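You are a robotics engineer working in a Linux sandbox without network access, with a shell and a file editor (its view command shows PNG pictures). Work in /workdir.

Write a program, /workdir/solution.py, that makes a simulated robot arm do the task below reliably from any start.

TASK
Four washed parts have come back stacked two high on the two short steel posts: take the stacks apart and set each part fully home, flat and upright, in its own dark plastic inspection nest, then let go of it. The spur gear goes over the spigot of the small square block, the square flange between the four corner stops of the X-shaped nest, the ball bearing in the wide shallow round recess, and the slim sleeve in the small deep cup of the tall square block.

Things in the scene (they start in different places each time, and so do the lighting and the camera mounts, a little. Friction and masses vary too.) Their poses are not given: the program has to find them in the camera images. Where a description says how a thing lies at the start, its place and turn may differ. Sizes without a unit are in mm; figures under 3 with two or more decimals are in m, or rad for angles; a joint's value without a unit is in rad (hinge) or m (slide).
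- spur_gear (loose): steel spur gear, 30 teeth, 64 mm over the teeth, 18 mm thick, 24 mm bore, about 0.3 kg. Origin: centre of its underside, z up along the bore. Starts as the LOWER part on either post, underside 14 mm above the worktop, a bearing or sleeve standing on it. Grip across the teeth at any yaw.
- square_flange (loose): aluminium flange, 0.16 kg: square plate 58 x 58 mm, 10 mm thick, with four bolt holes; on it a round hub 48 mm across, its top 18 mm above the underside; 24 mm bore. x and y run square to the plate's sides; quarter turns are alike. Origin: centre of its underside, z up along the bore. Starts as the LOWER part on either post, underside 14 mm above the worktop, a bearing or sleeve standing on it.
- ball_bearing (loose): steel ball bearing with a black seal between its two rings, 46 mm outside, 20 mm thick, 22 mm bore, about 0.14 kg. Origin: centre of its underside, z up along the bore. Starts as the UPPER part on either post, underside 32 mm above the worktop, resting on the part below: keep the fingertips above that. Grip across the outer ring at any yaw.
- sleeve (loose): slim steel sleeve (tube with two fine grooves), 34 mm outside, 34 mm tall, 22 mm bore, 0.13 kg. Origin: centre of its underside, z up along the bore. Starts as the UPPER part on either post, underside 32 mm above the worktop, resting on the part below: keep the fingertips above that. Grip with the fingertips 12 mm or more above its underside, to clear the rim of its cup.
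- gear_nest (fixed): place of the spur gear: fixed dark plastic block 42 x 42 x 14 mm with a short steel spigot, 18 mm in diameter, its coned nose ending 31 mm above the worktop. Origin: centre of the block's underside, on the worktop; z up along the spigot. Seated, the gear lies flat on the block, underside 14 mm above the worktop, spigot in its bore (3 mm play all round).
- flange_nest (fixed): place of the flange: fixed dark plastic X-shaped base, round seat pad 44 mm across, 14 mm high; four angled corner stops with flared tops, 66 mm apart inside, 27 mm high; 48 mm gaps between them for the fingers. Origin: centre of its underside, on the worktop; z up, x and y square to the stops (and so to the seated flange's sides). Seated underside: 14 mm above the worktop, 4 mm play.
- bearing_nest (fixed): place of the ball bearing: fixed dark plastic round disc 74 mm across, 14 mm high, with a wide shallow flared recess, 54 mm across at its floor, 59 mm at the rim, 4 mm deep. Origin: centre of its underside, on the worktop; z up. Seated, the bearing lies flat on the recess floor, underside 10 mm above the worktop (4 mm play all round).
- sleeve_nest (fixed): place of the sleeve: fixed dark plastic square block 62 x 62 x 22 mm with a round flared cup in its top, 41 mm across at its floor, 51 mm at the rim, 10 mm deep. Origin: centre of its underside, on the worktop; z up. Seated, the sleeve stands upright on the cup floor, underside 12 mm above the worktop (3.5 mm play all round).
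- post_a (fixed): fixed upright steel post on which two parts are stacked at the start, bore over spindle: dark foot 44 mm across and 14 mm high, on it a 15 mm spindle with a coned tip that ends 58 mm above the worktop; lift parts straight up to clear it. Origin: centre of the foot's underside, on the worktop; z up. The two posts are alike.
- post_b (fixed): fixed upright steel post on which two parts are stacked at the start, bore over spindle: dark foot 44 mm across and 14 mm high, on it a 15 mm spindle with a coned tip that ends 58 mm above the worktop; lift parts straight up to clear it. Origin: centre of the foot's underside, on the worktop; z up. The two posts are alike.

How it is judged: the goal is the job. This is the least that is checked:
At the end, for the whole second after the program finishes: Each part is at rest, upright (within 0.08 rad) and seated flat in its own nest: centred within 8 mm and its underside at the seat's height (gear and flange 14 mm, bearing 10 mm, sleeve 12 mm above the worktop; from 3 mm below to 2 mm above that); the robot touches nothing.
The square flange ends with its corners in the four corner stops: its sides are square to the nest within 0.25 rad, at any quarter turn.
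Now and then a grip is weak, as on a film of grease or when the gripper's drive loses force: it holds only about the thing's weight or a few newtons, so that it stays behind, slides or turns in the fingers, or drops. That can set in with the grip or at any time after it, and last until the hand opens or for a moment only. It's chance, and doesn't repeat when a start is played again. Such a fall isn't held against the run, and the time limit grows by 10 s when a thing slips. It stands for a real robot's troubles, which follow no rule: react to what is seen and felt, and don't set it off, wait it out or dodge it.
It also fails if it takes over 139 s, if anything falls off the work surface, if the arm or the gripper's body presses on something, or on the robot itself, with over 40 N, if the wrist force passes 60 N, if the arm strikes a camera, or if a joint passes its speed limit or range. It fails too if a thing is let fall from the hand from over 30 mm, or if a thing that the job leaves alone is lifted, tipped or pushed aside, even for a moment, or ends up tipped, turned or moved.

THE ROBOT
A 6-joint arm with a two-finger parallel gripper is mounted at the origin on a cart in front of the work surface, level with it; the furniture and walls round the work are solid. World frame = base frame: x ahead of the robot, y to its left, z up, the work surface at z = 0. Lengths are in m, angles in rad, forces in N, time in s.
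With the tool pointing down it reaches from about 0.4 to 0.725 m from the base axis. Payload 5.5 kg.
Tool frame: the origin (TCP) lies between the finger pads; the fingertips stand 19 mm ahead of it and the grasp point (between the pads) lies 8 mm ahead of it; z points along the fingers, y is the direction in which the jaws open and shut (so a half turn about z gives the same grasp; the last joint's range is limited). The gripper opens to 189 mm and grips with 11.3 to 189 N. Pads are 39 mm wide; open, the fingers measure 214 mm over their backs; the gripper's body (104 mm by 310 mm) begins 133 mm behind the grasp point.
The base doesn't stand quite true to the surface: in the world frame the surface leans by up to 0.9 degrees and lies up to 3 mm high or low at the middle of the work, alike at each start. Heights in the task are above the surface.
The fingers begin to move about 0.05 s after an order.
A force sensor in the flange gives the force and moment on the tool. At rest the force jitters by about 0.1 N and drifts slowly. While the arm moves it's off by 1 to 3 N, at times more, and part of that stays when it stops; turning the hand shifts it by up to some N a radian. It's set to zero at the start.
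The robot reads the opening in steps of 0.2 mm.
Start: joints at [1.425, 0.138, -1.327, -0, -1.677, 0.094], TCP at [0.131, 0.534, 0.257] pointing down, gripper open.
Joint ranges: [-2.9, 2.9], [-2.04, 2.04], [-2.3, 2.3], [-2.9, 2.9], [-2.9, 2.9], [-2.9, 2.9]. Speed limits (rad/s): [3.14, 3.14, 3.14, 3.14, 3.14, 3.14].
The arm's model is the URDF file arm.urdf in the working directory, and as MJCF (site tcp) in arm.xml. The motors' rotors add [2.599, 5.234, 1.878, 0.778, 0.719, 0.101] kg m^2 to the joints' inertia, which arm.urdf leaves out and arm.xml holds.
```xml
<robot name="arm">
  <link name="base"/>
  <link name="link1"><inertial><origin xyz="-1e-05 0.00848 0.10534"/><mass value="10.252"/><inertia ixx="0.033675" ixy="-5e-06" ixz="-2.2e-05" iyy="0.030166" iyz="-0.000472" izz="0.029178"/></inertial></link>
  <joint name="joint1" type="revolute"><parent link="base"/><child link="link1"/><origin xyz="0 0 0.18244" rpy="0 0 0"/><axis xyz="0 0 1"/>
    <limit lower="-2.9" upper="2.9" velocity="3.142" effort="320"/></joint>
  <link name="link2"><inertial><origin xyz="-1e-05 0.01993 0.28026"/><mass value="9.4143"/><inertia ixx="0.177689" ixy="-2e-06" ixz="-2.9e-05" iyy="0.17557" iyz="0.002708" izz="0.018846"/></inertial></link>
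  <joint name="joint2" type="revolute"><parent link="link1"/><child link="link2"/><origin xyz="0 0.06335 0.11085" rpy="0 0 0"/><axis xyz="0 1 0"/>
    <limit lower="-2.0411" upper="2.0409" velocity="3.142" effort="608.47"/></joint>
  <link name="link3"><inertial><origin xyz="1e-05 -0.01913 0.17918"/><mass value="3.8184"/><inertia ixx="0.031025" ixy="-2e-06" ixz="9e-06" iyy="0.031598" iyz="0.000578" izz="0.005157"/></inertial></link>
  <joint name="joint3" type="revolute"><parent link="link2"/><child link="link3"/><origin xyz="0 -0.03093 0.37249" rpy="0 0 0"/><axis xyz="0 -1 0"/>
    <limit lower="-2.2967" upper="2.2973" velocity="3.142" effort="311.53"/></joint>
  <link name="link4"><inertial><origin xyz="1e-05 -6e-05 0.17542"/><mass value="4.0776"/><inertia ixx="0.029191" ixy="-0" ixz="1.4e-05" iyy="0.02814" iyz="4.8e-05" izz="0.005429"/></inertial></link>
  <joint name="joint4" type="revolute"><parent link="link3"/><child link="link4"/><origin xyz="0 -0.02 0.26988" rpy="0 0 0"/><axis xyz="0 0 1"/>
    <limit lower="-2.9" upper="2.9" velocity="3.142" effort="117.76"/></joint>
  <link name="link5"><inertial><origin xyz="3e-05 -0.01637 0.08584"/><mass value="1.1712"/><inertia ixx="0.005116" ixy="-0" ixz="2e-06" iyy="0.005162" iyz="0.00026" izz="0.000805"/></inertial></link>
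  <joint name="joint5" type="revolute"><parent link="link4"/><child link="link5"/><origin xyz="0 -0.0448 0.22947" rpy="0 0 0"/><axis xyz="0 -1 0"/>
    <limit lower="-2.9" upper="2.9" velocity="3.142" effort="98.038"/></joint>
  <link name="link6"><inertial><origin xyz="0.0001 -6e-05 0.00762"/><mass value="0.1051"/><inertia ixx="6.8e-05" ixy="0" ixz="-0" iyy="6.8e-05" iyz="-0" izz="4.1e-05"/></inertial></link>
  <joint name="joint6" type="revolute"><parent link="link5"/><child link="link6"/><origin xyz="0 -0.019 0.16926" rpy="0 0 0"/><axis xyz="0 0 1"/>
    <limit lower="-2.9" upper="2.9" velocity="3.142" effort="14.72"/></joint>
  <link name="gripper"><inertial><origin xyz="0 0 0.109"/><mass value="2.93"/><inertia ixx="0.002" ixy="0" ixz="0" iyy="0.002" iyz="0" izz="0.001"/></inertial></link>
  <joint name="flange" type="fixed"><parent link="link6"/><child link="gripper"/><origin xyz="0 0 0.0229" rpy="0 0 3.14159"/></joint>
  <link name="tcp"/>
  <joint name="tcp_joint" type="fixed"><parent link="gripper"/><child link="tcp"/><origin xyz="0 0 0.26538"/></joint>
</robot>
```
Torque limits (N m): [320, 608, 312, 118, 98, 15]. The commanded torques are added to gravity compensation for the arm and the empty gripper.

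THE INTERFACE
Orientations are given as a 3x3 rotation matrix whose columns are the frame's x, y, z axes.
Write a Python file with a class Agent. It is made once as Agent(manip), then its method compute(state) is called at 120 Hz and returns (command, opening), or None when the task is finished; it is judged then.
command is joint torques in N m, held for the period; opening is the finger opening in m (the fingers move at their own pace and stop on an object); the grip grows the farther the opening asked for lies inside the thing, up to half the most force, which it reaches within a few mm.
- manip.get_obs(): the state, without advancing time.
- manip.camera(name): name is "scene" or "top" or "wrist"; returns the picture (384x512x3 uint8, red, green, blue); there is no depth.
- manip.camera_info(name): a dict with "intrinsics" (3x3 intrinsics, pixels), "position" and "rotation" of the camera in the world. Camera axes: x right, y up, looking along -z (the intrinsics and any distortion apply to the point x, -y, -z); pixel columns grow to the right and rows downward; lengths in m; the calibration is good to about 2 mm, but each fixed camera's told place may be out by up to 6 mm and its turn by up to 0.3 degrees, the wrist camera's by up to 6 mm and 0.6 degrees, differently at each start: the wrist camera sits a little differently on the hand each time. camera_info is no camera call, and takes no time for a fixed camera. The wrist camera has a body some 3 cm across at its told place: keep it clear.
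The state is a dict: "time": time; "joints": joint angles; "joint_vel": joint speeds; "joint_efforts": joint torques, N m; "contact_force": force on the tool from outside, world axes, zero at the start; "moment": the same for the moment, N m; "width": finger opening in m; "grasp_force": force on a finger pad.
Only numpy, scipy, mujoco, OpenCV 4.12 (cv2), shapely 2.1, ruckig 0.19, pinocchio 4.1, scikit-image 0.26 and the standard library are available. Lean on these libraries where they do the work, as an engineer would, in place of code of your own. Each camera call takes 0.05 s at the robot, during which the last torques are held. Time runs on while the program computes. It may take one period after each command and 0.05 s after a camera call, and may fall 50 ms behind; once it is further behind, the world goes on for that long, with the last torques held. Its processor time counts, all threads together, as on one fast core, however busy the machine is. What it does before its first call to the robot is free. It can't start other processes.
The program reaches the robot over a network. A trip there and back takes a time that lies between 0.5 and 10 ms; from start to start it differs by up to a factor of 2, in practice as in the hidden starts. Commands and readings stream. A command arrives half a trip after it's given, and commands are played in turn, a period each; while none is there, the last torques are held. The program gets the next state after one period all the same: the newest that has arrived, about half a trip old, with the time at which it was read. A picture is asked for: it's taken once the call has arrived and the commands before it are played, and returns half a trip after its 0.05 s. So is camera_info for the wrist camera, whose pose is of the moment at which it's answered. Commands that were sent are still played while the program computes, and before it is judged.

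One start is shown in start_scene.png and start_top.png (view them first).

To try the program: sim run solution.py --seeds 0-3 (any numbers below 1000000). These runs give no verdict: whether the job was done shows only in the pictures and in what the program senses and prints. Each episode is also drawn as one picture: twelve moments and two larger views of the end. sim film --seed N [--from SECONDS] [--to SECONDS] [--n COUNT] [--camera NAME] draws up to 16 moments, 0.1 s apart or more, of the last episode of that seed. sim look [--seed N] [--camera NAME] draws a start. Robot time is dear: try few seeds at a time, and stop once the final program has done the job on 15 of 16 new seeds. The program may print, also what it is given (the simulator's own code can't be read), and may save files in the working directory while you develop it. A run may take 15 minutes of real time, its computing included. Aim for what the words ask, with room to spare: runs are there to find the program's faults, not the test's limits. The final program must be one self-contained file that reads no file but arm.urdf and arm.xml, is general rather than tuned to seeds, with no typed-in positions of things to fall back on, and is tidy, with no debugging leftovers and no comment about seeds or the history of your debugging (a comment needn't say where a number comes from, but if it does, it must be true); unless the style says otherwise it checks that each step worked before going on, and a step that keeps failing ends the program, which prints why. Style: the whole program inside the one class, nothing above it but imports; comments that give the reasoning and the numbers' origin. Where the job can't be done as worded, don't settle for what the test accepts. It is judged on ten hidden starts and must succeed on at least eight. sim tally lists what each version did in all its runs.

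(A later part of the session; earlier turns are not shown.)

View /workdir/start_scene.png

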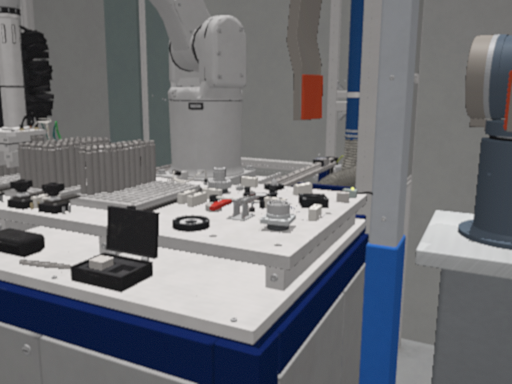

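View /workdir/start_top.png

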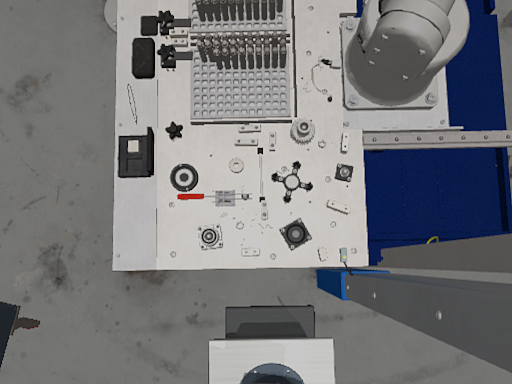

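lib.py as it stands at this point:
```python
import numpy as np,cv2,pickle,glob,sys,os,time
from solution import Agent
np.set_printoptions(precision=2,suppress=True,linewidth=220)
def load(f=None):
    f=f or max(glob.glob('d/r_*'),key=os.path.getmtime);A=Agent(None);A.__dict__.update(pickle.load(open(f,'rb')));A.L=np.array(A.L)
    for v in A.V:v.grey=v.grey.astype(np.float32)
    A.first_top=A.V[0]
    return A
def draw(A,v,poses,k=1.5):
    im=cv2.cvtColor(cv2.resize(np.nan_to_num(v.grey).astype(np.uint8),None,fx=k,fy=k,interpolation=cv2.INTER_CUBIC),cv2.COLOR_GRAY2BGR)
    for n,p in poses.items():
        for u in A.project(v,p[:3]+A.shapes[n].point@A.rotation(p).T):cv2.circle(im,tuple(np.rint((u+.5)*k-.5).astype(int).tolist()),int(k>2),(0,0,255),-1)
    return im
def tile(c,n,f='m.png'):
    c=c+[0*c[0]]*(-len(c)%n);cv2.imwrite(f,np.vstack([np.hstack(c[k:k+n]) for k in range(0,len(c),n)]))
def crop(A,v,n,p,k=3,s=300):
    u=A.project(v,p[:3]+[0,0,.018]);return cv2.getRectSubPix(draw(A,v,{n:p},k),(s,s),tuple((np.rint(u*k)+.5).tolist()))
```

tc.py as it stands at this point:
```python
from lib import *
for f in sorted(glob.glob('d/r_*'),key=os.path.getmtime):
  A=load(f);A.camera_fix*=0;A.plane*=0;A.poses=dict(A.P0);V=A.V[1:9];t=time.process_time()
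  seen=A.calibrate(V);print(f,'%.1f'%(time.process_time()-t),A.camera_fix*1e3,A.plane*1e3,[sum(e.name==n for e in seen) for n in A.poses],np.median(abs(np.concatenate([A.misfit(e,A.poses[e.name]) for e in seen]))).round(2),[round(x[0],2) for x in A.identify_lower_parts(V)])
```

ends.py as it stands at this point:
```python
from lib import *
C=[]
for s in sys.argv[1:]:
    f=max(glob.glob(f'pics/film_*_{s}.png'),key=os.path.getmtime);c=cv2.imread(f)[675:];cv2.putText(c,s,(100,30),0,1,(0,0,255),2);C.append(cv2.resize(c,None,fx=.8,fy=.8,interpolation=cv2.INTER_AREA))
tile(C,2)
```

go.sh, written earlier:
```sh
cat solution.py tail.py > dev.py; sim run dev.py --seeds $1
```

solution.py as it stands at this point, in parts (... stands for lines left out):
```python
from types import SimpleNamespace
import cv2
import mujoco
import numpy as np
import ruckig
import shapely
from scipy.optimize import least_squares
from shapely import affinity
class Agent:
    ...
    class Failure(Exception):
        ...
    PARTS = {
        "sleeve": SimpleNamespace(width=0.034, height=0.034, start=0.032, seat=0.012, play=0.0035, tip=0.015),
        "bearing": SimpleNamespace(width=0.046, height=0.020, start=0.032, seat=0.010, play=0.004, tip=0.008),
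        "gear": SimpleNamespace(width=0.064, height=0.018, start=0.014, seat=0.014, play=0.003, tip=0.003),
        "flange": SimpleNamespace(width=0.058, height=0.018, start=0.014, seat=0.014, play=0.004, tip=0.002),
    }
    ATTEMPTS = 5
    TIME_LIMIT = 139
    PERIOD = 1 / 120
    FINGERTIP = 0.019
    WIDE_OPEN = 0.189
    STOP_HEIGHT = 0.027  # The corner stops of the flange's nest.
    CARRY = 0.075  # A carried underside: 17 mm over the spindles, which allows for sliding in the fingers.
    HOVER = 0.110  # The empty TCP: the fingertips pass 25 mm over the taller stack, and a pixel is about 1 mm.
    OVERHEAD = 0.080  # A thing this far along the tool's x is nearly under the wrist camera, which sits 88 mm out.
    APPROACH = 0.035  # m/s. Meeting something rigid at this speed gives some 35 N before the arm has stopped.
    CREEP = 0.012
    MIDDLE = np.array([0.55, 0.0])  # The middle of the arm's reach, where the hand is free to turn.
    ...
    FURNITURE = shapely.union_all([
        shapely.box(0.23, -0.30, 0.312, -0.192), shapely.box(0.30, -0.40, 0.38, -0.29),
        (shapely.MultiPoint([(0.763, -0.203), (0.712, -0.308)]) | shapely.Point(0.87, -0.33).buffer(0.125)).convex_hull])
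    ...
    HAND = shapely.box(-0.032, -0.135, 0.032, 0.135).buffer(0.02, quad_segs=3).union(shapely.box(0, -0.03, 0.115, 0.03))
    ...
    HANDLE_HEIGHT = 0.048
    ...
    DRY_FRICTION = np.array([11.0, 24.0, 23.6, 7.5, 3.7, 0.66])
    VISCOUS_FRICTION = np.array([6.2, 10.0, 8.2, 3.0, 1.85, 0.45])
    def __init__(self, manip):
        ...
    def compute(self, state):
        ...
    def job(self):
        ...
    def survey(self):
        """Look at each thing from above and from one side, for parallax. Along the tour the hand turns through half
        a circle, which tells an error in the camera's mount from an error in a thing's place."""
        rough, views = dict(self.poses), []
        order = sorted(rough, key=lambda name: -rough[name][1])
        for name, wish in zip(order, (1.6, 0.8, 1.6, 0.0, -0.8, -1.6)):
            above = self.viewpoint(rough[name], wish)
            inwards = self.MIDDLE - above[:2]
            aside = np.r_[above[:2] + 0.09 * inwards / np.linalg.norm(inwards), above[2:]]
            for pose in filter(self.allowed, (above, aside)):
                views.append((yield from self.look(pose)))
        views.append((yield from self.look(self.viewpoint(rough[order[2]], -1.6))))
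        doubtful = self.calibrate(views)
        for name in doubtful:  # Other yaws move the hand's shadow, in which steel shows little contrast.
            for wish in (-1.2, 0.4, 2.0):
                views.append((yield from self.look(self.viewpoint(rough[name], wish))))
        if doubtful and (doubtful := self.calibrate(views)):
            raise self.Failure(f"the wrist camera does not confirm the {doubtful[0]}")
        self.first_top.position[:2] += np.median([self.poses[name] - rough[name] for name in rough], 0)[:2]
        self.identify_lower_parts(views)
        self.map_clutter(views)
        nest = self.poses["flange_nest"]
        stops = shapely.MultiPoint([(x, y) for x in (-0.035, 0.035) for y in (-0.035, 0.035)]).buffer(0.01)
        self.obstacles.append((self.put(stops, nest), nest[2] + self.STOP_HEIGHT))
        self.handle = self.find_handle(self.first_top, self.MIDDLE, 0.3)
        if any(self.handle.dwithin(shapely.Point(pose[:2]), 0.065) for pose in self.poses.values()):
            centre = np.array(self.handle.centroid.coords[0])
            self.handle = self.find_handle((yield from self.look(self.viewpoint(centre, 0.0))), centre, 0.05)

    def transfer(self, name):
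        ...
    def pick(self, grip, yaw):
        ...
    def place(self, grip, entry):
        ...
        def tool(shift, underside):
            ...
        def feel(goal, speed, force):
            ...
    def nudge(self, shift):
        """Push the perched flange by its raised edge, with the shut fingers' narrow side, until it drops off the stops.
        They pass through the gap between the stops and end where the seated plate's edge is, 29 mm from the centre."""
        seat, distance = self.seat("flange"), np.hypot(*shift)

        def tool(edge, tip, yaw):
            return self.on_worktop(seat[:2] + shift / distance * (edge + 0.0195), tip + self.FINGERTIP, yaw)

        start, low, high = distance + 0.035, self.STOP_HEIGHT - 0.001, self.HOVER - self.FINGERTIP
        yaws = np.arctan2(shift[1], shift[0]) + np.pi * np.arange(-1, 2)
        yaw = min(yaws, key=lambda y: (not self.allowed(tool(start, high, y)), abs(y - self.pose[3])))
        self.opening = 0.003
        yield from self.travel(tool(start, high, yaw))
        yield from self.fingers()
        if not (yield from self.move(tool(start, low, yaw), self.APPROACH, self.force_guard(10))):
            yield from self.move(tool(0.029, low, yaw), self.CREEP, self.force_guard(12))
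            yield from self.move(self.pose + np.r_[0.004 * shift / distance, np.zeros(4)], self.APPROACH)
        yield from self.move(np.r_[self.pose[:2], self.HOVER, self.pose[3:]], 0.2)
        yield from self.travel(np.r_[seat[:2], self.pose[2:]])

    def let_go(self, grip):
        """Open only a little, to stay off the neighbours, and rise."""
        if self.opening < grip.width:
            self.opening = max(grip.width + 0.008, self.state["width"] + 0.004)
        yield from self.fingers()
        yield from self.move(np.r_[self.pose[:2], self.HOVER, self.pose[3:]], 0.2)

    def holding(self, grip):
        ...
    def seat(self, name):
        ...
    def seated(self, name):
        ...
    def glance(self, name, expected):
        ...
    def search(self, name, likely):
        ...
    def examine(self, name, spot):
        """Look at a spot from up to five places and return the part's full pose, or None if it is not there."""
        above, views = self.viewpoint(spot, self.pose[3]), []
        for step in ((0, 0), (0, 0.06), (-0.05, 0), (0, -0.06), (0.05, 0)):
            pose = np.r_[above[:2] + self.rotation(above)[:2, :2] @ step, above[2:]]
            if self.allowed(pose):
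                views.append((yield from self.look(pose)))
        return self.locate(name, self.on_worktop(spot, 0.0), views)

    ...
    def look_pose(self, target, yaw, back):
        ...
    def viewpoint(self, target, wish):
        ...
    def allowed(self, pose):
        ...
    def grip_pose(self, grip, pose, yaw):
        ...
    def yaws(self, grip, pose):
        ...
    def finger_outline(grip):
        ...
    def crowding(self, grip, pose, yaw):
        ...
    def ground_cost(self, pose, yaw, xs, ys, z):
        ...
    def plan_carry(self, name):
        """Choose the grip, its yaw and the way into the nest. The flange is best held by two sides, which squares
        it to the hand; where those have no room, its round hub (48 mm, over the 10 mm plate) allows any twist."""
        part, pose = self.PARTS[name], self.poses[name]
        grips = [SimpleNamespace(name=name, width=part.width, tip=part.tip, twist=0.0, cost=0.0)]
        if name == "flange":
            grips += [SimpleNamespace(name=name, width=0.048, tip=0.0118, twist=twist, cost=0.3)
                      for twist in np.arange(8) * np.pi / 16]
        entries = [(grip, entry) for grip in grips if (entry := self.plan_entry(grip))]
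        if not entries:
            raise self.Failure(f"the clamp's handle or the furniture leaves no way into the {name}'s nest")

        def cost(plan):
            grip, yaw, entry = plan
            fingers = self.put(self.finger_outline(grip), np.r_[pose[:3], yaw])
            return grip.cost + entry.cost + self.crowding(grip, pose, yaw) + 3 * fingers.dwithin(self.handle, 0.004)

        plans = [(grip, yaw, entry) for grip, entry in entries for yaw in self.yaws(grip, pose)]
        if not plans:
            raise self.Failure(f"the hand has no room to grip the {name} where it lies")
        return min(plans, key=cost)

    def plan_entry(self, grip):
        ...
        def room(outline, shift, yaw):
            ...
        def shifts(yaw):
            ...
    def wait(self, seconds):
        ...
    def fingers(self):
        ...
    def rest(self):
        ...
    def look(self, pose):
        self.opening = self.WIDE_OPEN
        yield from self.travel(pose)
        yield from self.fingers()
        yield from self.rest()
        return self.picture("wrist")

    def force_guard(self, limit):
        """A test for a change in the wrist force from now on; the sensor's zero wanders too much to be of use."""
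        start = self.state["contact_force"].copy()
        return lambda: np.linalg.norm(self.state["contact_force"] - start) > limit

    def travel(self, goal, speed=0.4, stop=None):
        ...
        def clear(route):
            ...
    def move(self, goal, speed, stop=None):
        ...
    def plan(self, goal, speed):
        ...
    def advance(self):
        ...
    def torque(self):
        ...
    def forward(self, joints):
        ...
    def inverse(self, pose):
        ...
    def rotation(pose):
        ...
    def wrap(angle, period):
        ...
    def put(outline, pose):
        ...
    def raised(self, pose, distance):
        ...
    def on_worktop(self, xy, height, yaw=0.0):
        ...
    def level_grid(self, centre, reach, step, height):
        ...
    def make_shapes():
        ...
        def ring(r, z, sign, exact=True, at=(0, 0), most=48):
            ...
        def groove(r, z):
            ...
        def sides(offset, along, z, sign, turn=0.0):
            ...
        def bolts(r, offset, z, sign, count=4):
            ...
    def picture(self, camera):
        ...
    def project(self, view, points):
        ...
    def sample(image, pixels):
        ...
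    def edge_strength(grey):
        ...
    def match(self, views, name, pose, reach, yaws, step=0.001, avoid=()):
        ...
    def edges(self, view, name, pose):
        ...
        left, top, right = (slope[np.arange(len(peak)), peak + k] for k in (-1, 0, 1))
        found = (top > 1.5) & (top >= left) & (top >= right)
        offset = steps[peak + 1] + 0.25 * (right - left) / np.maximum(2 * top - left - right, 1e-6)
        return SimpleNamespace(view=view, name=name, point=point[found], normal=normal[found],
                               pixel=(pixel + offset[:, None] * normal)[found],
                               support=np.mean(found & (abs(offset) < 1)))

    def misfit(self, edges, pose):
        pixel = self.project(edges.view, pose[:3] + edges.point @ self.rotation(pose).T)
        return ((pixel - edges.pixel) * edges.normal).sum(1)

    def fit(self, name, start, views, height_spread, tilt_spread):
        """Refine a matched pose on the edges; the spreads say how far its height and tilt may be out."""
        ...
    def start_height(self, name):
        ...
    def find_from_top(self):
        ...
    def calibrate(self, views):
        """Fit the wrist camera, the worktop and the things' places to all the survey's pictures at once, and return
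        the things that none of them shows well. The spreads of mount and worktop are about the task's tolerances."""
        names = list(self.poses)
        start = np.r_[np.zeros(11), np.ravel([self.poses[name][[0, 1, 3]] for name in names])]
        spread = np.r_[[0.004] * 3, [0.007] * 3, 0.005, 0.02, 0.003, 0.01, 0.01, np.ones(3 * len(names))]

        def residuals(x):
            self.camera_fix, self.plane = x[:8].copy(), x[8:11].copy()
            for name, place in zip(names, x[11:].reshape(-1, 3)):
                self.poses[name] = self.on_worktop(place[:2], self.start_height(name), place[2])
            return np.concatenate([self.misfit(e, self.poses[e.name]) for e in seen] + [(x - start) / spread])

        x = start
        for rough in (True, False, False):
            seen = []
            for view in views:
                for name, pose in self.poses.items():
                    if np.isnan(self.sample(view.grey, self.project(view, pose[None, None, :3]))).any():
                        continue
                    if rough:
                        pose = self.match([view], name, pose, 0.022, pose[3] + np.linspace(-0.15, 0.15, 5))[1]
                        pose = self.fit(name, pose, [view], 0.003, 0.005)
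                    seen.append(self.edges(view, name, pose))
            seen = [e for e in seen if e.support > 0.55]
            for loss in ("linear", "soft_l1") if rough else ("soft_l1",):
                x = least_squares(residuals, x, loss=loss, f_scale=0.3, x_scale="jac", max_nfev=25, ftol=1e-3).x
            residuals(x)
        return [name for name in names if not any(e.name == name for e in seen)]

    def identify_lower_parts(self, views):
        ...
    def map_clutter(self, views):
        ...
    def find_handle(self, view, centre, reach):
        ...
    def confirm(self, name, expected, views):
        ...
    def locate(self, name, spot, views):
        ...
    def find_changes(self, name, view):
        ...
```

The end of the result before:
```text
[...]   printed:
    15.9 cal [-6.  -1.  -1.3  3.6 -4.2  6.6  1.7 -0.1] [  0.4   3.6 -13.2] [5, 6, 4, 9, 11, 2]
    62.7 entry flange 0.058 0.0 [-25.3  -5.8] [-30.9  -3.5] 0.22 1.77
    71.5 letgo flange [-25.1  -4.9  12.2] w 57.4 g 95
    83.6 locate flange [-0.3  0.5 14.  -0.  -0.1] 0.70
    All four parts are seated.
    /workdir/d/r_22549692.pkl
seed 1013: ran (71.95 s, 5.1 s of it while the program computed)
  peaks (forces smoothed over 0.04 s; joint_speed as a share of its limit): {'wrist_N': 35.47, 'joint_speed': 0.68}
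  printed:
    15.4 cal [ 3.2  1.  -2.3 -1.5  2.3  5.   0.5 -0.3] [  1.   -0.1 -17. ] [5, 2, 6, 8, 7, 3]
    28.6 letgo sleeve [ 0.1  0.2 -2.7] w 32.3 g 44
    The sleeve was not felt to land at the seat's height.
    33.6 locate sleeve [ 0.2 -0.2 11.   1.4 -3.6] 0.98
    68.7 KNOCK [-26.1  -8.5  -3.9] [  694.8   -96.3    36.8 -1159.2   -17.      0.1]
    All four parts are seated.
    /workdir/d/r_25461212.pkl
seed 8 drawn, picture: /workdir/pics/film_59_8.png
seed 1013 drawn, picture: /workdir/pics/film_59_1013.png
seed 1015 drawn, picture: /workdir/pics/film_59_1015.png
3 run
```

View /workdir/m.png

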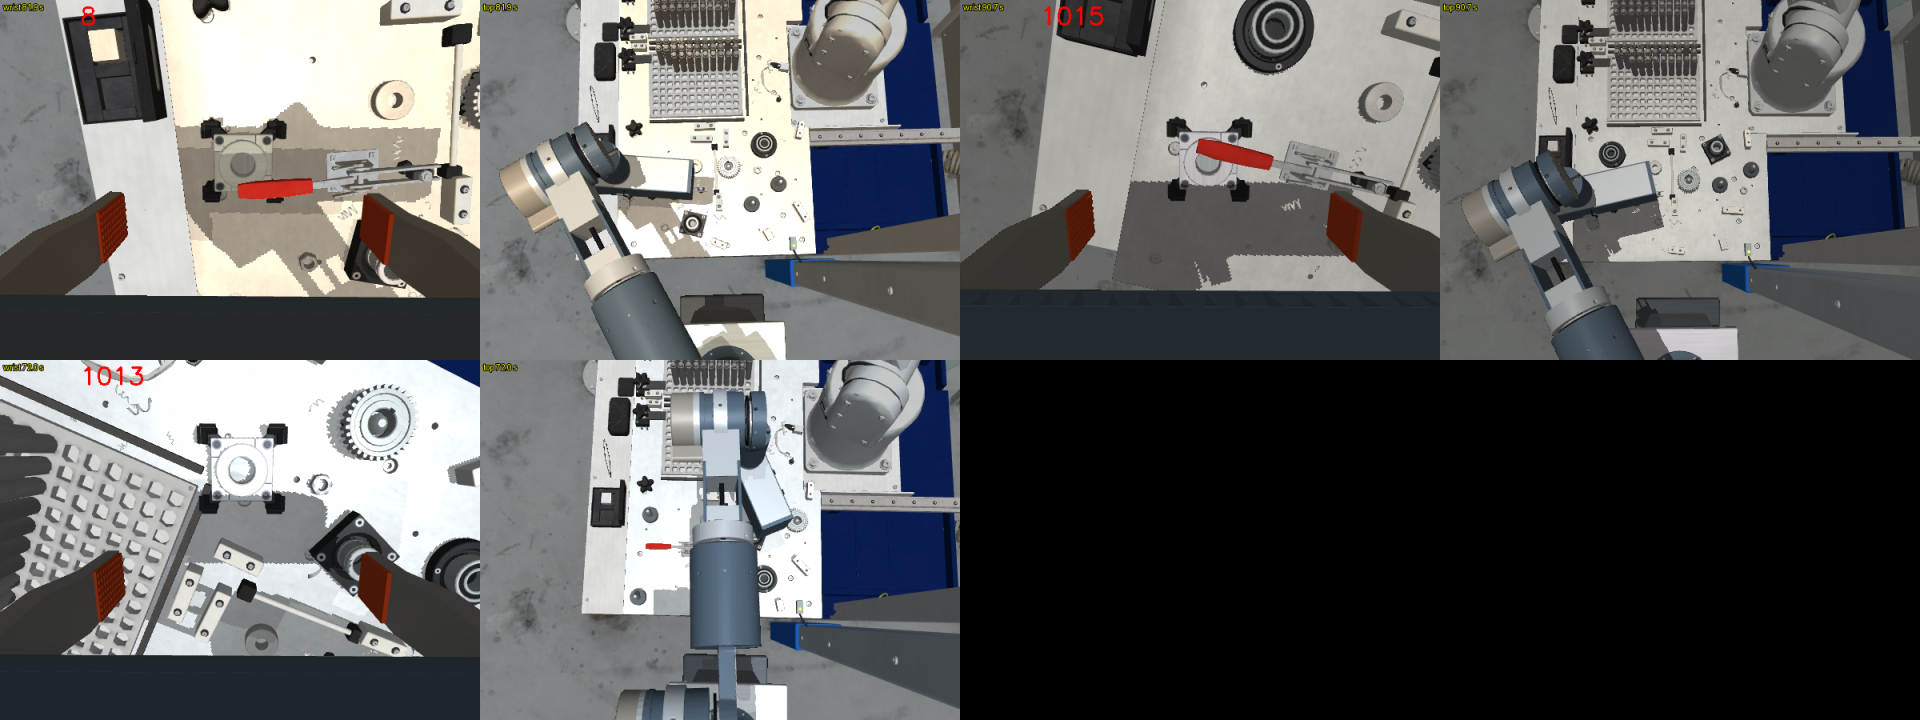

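```bash
cd /workdir; cat > tc.py <<'E'
from lib import *
from multiprocessing import Pool
def one(f):
  A=load(f);old=A.plane.copy();A.camera_fix*=0;A.plane*=0;A.poses=dict(A.P0);V=A.V[1:1+A.NS];t=time.process_time()
  r=A.calibrate(V);print(f,'%.1f'%(time.process_time()-t),old*1e3,A.plane*1e3,list(r.values()));return np.r_[old,A.plane]*1e3
R=np.array(Pool(4).map(one,glob.glob('d/r_*')));print(R.mean(0),R.std(0))
E
python3 - <<'E'
s=open('solution.py').read()
def rep(a,b):
    global s
    assert s.count(a)==1,a
    s=s.replace(a,b)
def between(a,b,new):
    global s
    i=s.index(a);j=s.index(b,i);s=s[:i]+new+s[j:]
between('''        """Fit the wrist camera, the worktop''',"        x = start\n",'''        """Fit the wrist camera, the worktop and the things' places to all the survey's pictures at once, and return
        how many show each thing well. The spreads of mount and worktop are about the task's tolerances. Each thing's
        size is left free: it looks a little different in each light, and half a percent would read as 1.5 mm of height.
        """
        names = list(self.poses)
        start = np.r_[np.zeros(11), np.ravel([[*self.poses[name][[0, 1, 3]], 1.0] for name in names])]
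        spread = np.r_[[0.004] * 3, [0.007] * 3, 0.005, 0.02, 0.003, 0.01, 0.01, [1, 1, 1, 0.02] * len(names)]

        def residuals(x):
            self.camera_fix, self.plane = x[:8].copy(), x[8:11].copy()
            places = dict(zip(names, x[11:].reshape(-1, 4)))
            for name, place in places.items():
                self.poses[name] = self.on_worktop(place[:2], self.start_height(name), place[2])
            misfits = [self.misfit(e, self.poses[e.name], places[e.name][3]) for e in seen]
            return np.concatenate(misfits + [(x - start) / spread])

''')
rep("return [name for name in names if not any(e.name == name for e in seen)]","return {name: sum(e.name == name for e in seen) for name in names}")
rep("def misfit(self, edges, pose):","def misfit(self, edges, pose, size=1.0):")
rep("pose[:3] + edges.point @ self.rotation(pose).T)","pose[:3] + edges.point * (size, size, 1) @ self.rotation(pose).T)")
between("        doubtful = self.calibrate(views)","        self.first_top.position",'''        sightings = self.calibrate(views)
        doubtful = [name for name in order if sightings[name] < 2]
        for name in doubtful:  # Other sides see past whatever covers it, and move the hand's shadow.
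            for wish in (0.0, 1.6):
                views += yield from self.look_round(self.viewpoint(rough[name], wish), ((0, 0.06), (0, -0.06)))
        if doubtful:
            sightings = self.calibrate(views)
        if not all(sightings.values()):
            raise self.Failure(f"the wrist camera does not confirm the {min(sightings, key=sightings.get)}")
''')
between("        above, views = self.viewpoint(spot","        return self.locate(",'''        steps = (0, 0), (0, 0.06), (-0.05, 0), (0, -0.06), (0.05, 0)
        views = yield from self.look_round(self.viewpoint(spot, self.pose[3]), steps)
''')
rep("    def force_guard(",'''    def look_round(self, centre, steps):
        """Pictures from those of the steps, in the hand's own axes, for which there is room."""
        views = []
        for step in steps:
            pose = np.r_[centre[:2] + self.rotation(centre)[:2, :2] @ step, centre[2:]]
            if self.allowed(pose):
                views.append((yield from self.look(pose)))
        return views

    def force_guard(''')
between('''        """Open only a little''',"        yield from self.move(np.r_[self.pose[:2], self.HOVER",'''        """Open by no more than 4 mm a side, and less if a finger's back meets something; then rise."""
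        if self.opening < grip.width:
            self.opening = max(grip.width, self.state["width"]) + 0.002
            yield from self.wait(0.15)
            pressed = self.force_guard(5)
            while self.opening < grip.width + 0.008 and not pressed():
                self.opening += 0.03 * self.PERIOD
                yield
            yield from self.wait(0.08)
''')
open('solution.py','w').write(s)
E
OMP_NUM_THREADS=1 OPENBLAS_NUM_THREADS=1 python3 tc.py; python3 -c "
from lib import *
A=load('d/r_25461212.pkl');L=A.L
for r in L[(L[:,0]>68.5)&(L[:,0]<69.1)][::3]:print('%.2f'%r[0],r[7:10]*1e3,r[10:13],r[13:16]*[1e3,1,1e3])"
```

```text
d/r_22919820.pkl 2.8 [ -0.25   1.58 -12.96] [ -0.06   1.29 -12.61] [3, 9, 6, 8, 6, 2]
d/r_25284628.pkl 2.3 [  0.65   0.27 -13.64] [  0.65   0.99 -13.94] [5, 7, 5, 4, 9, 3]
d/r_23342576.pkl 2.4 [  0.24  -2.64 -14.73] [  0.34  -2.34 -14.21] [3, 4, 5, 5, 4, 8]
d/r_25810740.pkl 2.5 [ -0.38  -1.64 -17.47] [ -0.41  -0.77 -17.56] [6, 2, 6, 8, 6, 3]
d/r_24599888.pkl 2.4 [  0.67   0.47 -11.74] [  0.61   0.95 -12.32] [5, 5, 5, 6, 4, 10]
d/r_25002512.pkl 2.3 [ -0.58  -3.02 -15.3 ] [ -0.52  -1.78 -14.41] [2, 9, 4, 6, 9, 6]
d/r_22301834.pkl 2.5 [  1.55  -1.69 -14.06] [  1.32  -1.39 -14.52] [6, 1, 6, 4, 8, 4]
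d/r_24088116.pkl 2.3 [ -0.46   1.17 -13.55] [ -0.4    1.   -13.96] [5, 8, 6, 4, 4, 6]
d/r_24292196.pkl 2.5 [  0.01  -1.3  -15.87] [  0.    -2.12 -16.29] [6, 2, 5, 4, 7, 8]
d/r_24348428.pkl 2.4 [  1.23  -3.27 -14.57] [  1.26  -3.5  -14.11] [4, 3, 6, 6, 4, 6]
d/r_25070294.pkl 2.7 [ 1.    4.81 -8.3 ] [ 0.95  5.2  -9.67] [6, 6, 1, 5, 11, 8]
d/r_24760008.pkl 2.6 [  1.26  -3.65 -16.66] [  1.31  -3.2  -16.83] [5, 3, 3, 6, 10, 6]
d/r_22903252.pkl 2.3 [  0.63  -2.29 -16.55] [  0.65  -1.59 -16.14] [6, 9, 5, 7, 3, 3]
d/r_25005908.pkl 3.0 [ -1.01   0.72 -14.78] [ -0.94   0.09 -14.48] [6, 2, 7, 8, 10, 6]
d/r_22712538.pkl 2.6 [  0.75   0.96 -12.58] [  0.73   0.79 -13.48] [6, 5, 9, 3, 4, 5]
d/r_22549692.pkl 2.6 [  0.43   3.65 -13.23] [  0.54   2.75 -13.17] [5, 6, 4, 9, 11, 2]
d/r_23095880.pkl 2.5 [  0.1    0.85 -13.13] [  0.18   1.75 -13.02] [7, 3, 2, 9, 11, 4]
d/r_23657572.pkl 2.4 [ -0.07  -0.13 -12.56] [  0.08   1.37 -12.68] [6, 3, 10, 2, 6, 4]
d/r_25461212.pkl 2.7 [  1.    -0.12 -16.97] [  0.98  -1.37 -17.39] [5, 2, 6, 8, 7, 3]
d/r_23723372.pkl 2.3 [  0.72   3.52 -13.97] [  0.66   1.3  -14.36] [10, 5, 4, 3, 6, 4]
d/r_25106604.pkl 2.6 [  0.15  -1.65 -13.92] [  0.22  -1.34 -14.36] [4, 4, 6, 10, 7, 2]
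d/r_24619414.pkl 2.5 [  0.6    0.14 -13.97] [  0.62   1.25 -14.11] [9, 4, 3, 3, 9, 5]
d/r_24880066.pkl 2.6 [ -0.08   1.81 -12.7 ] [  0.05   0.97 -12.08] [4, 9, 7, 8, 3, 4]
d/r_25238776.pkl 2.2 [  0.52   3.75 -12.63] [  0.48   2.67 -14.8 ] [10, 6, 6, 1, 4, 4]
[  0.36   0.1  -13.99   0.39   0.12 -14.19] [0.63 2.31 1.93 0.58 2.04 1.75]
68.51 [694.83 -96.14  36.96] [ 9.33 -5.19 10.63] [57.42 94.5  49.  ]
68.53 [694.83 -96.13  36.96] [ 8.77 -5.29  9.96] [57.42 94.5  49.  ]
68.56 [694.83 -96.13  36.96] [ 8.91 -5.24 10.01] [57.42 94.5  49.  ]
68.58 [694.83 -96.13  36.96] [ 8.66 -5.09  9.81] [57.42 94.5  66.  ]
68.61 [694.83 -96.13  36.96] [ 9.02 -5.08  9.87] [57.42 94.5  66.  ]
68.63 [694.84 -96.13  36.94] [11.69 -6.56  1.52] [58.58  0.36 66.  ]
68.66 [694.26 -96.44  36.85] [-16.31 -12.54   6.42] [61.38 13.62 66.  ]
68.68 [693.56 -96.7   36.92] [-15.29 -16.98   8.29] [63.2  13.08 66.  ]
68.71 [693.12 -96.83  36.92] [-16.35 -19.8   10.02] [64.19 14.2  66.  ]
68.73 [692.87 -96.89  36.93] [-16.73 -21.55  11.12] [64.84 14.91 66.  ]
68.76 [692.72 -96.92  36.93] [-17.22 -22.55  12.07] [65.17 15.53 66.  ]
68.78 [692.65 -96.93  36.93] [-17.66 -23.17  12.51] [65.34 16.02 66.  ]
68.81 [692.61 -96.94  36.93] [-18.22 -23.18  12.48] [65.5  16.37 66.  ]
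68.83 [692.59 -96.95  36.94] [-18.17 -23.83  12.97] [65.5 16.5 66. ]
68.86 [692.57 -96.95  36.94] [-18.29 -23.99  12.64] [65.5  16.52 66.  ]
68.88 [692.56 -96.95  36.94] [-18.18 -24.    12.69] [65.5  16.56 66.  ]
68.91 [692.56 -96.95  36.94] [-17.98 -23.88  12.57] [65.67 16.54 66.  ]
68.93 [692.54 -96.95  36.94] [-16.96 -24.38  11.99] [65.67 16.07 66.  ]
68.96 [692.37 -96.94  36.98] [ -0.82 -25.46   7.64] [65.67  9.08 66.  ]
68.98 [692.17 -96.9   37.15] [ -0.49 -24.56  -3.78] [65.67  8.   66.  ]
69.01 [691.99 -96.78  37.52] [  0.56 -17.39 -12.5 ] [65.84  6.12 66.  ]
69.03 [691.77 -96.63  38.44] [  1.1   -7.17 -12.42] [65.84  3.86 66.  ]
69.06 [691.82 -96.7   40.43] [  1.46 -10.29 -12.05] [65.84  3.87 66.  ]
69.08 [692.04 -96.67  43.46] [ 2.48 -8.21 -9.55] [65.84  3.26 66.  ]
```

```bash
cd /workdir; sed -i 's/twist=twist, cost=0.3/twist=twist, cost=0.15/' solution.py; sh go.sh 1005,1013,1014; python3 ends.py 1005 1013 1014; awk 'length>121' solution.py
```

View /workdir/m.png

```text
seed 1005: ran (86.27 s, 10.65 s of it while the program computed)
  peaks (forces smoothed over 0.04 s; joint_speed as a share of its limit): {'wrist_N': 10.58, 'joint_speed': 0.66}
  printed:
    15.9 cal [-2.1 -2.9 -5.7 -5.9 -3.8  3.   0.1 -1.2] [  0.6  -3.4 -11.8] [3, 5, 3, 9, 7, 5]
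    29.2 letgo sleeve [ 0.1  0.2 -2.8] w 32.5 g 18
    The sleeve was not felt to land at the seat's height.
    34.5 locate sleeve [ -0.   -0.4  11.6 -11.7  -5.2] 0.99
    58.3 entry flange 0.058 0.0 [-12.4  20.5] [-14.7  26.1] -1.03 1.70
    67.8 letgo flange [-12.5  20.6  10.8] w 57.4 g 96
    79.6 locate flange [-0.  -0.6 14.  -0.  -0.1] 0.74
    All four parts are seated.
    /workdir/d/r_21940332.pkl
seed 1013: ran (77.05 s, 10.19 s of it while the program computed)
  peaks (forces smoothed over 0.04 s; joint_speed as a share of its limit): {'wrist_N': 19.18, 'joint_speed': 0.68}
  printed:
    15.6 cal [ 3.2  1.1 -2.1 -1.8  2.2  5.1  1.1 -0.2] [  1.   -1.2 -17.2] [5, 2, 6, 8, 7, 3]
    65.2 letgo flange [0.  0.1 3.2] w 57.1 g 95
    The flange was not felt to land at the seat's height.
    70.3 locate flange [-0.  -0.2 14.   0.   0. ] 0.78
    All four parts are seated.
    /workdir/d/r_25461212.pkl
seed 1014: ran (82.13 s, 10.5 s of it while the program computed)
  peaks (forces smoothed over 0.04 s; joint_speed as a share of its limit): {'wrist_N': 9.77, 'joint_speed': 0.68}
  printed:
    15.7 cal [-2.7  1.4 -1.4  4.4 -8.1 -3.4  3.3  1.8] [  0.9   1.2 -11.8] [6, 5, 2, 10, 8, 6]
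    54.6 entry flange 0.058 0.0 [22.3 -9. ] [25.3 -9. ] -0.38 1.67
    63.5 letgo flange [22.2 -8.6 11.3] w 57.4 g 95
    75.5 locate flange [-2.5  1.  13.9  0.   0.1] 0.79
    All four parts are seated.
    /workdir/d/r_22643884.pkl
seed 1005 drawn, picture: /workdir/pics/film_62_1005.png
seed 1013 drawn, picture: /workdir/pics/film_62_1013.png
seed 1014 drawn, picture: /workdir/pics/film_62_1014.png
3 run
```

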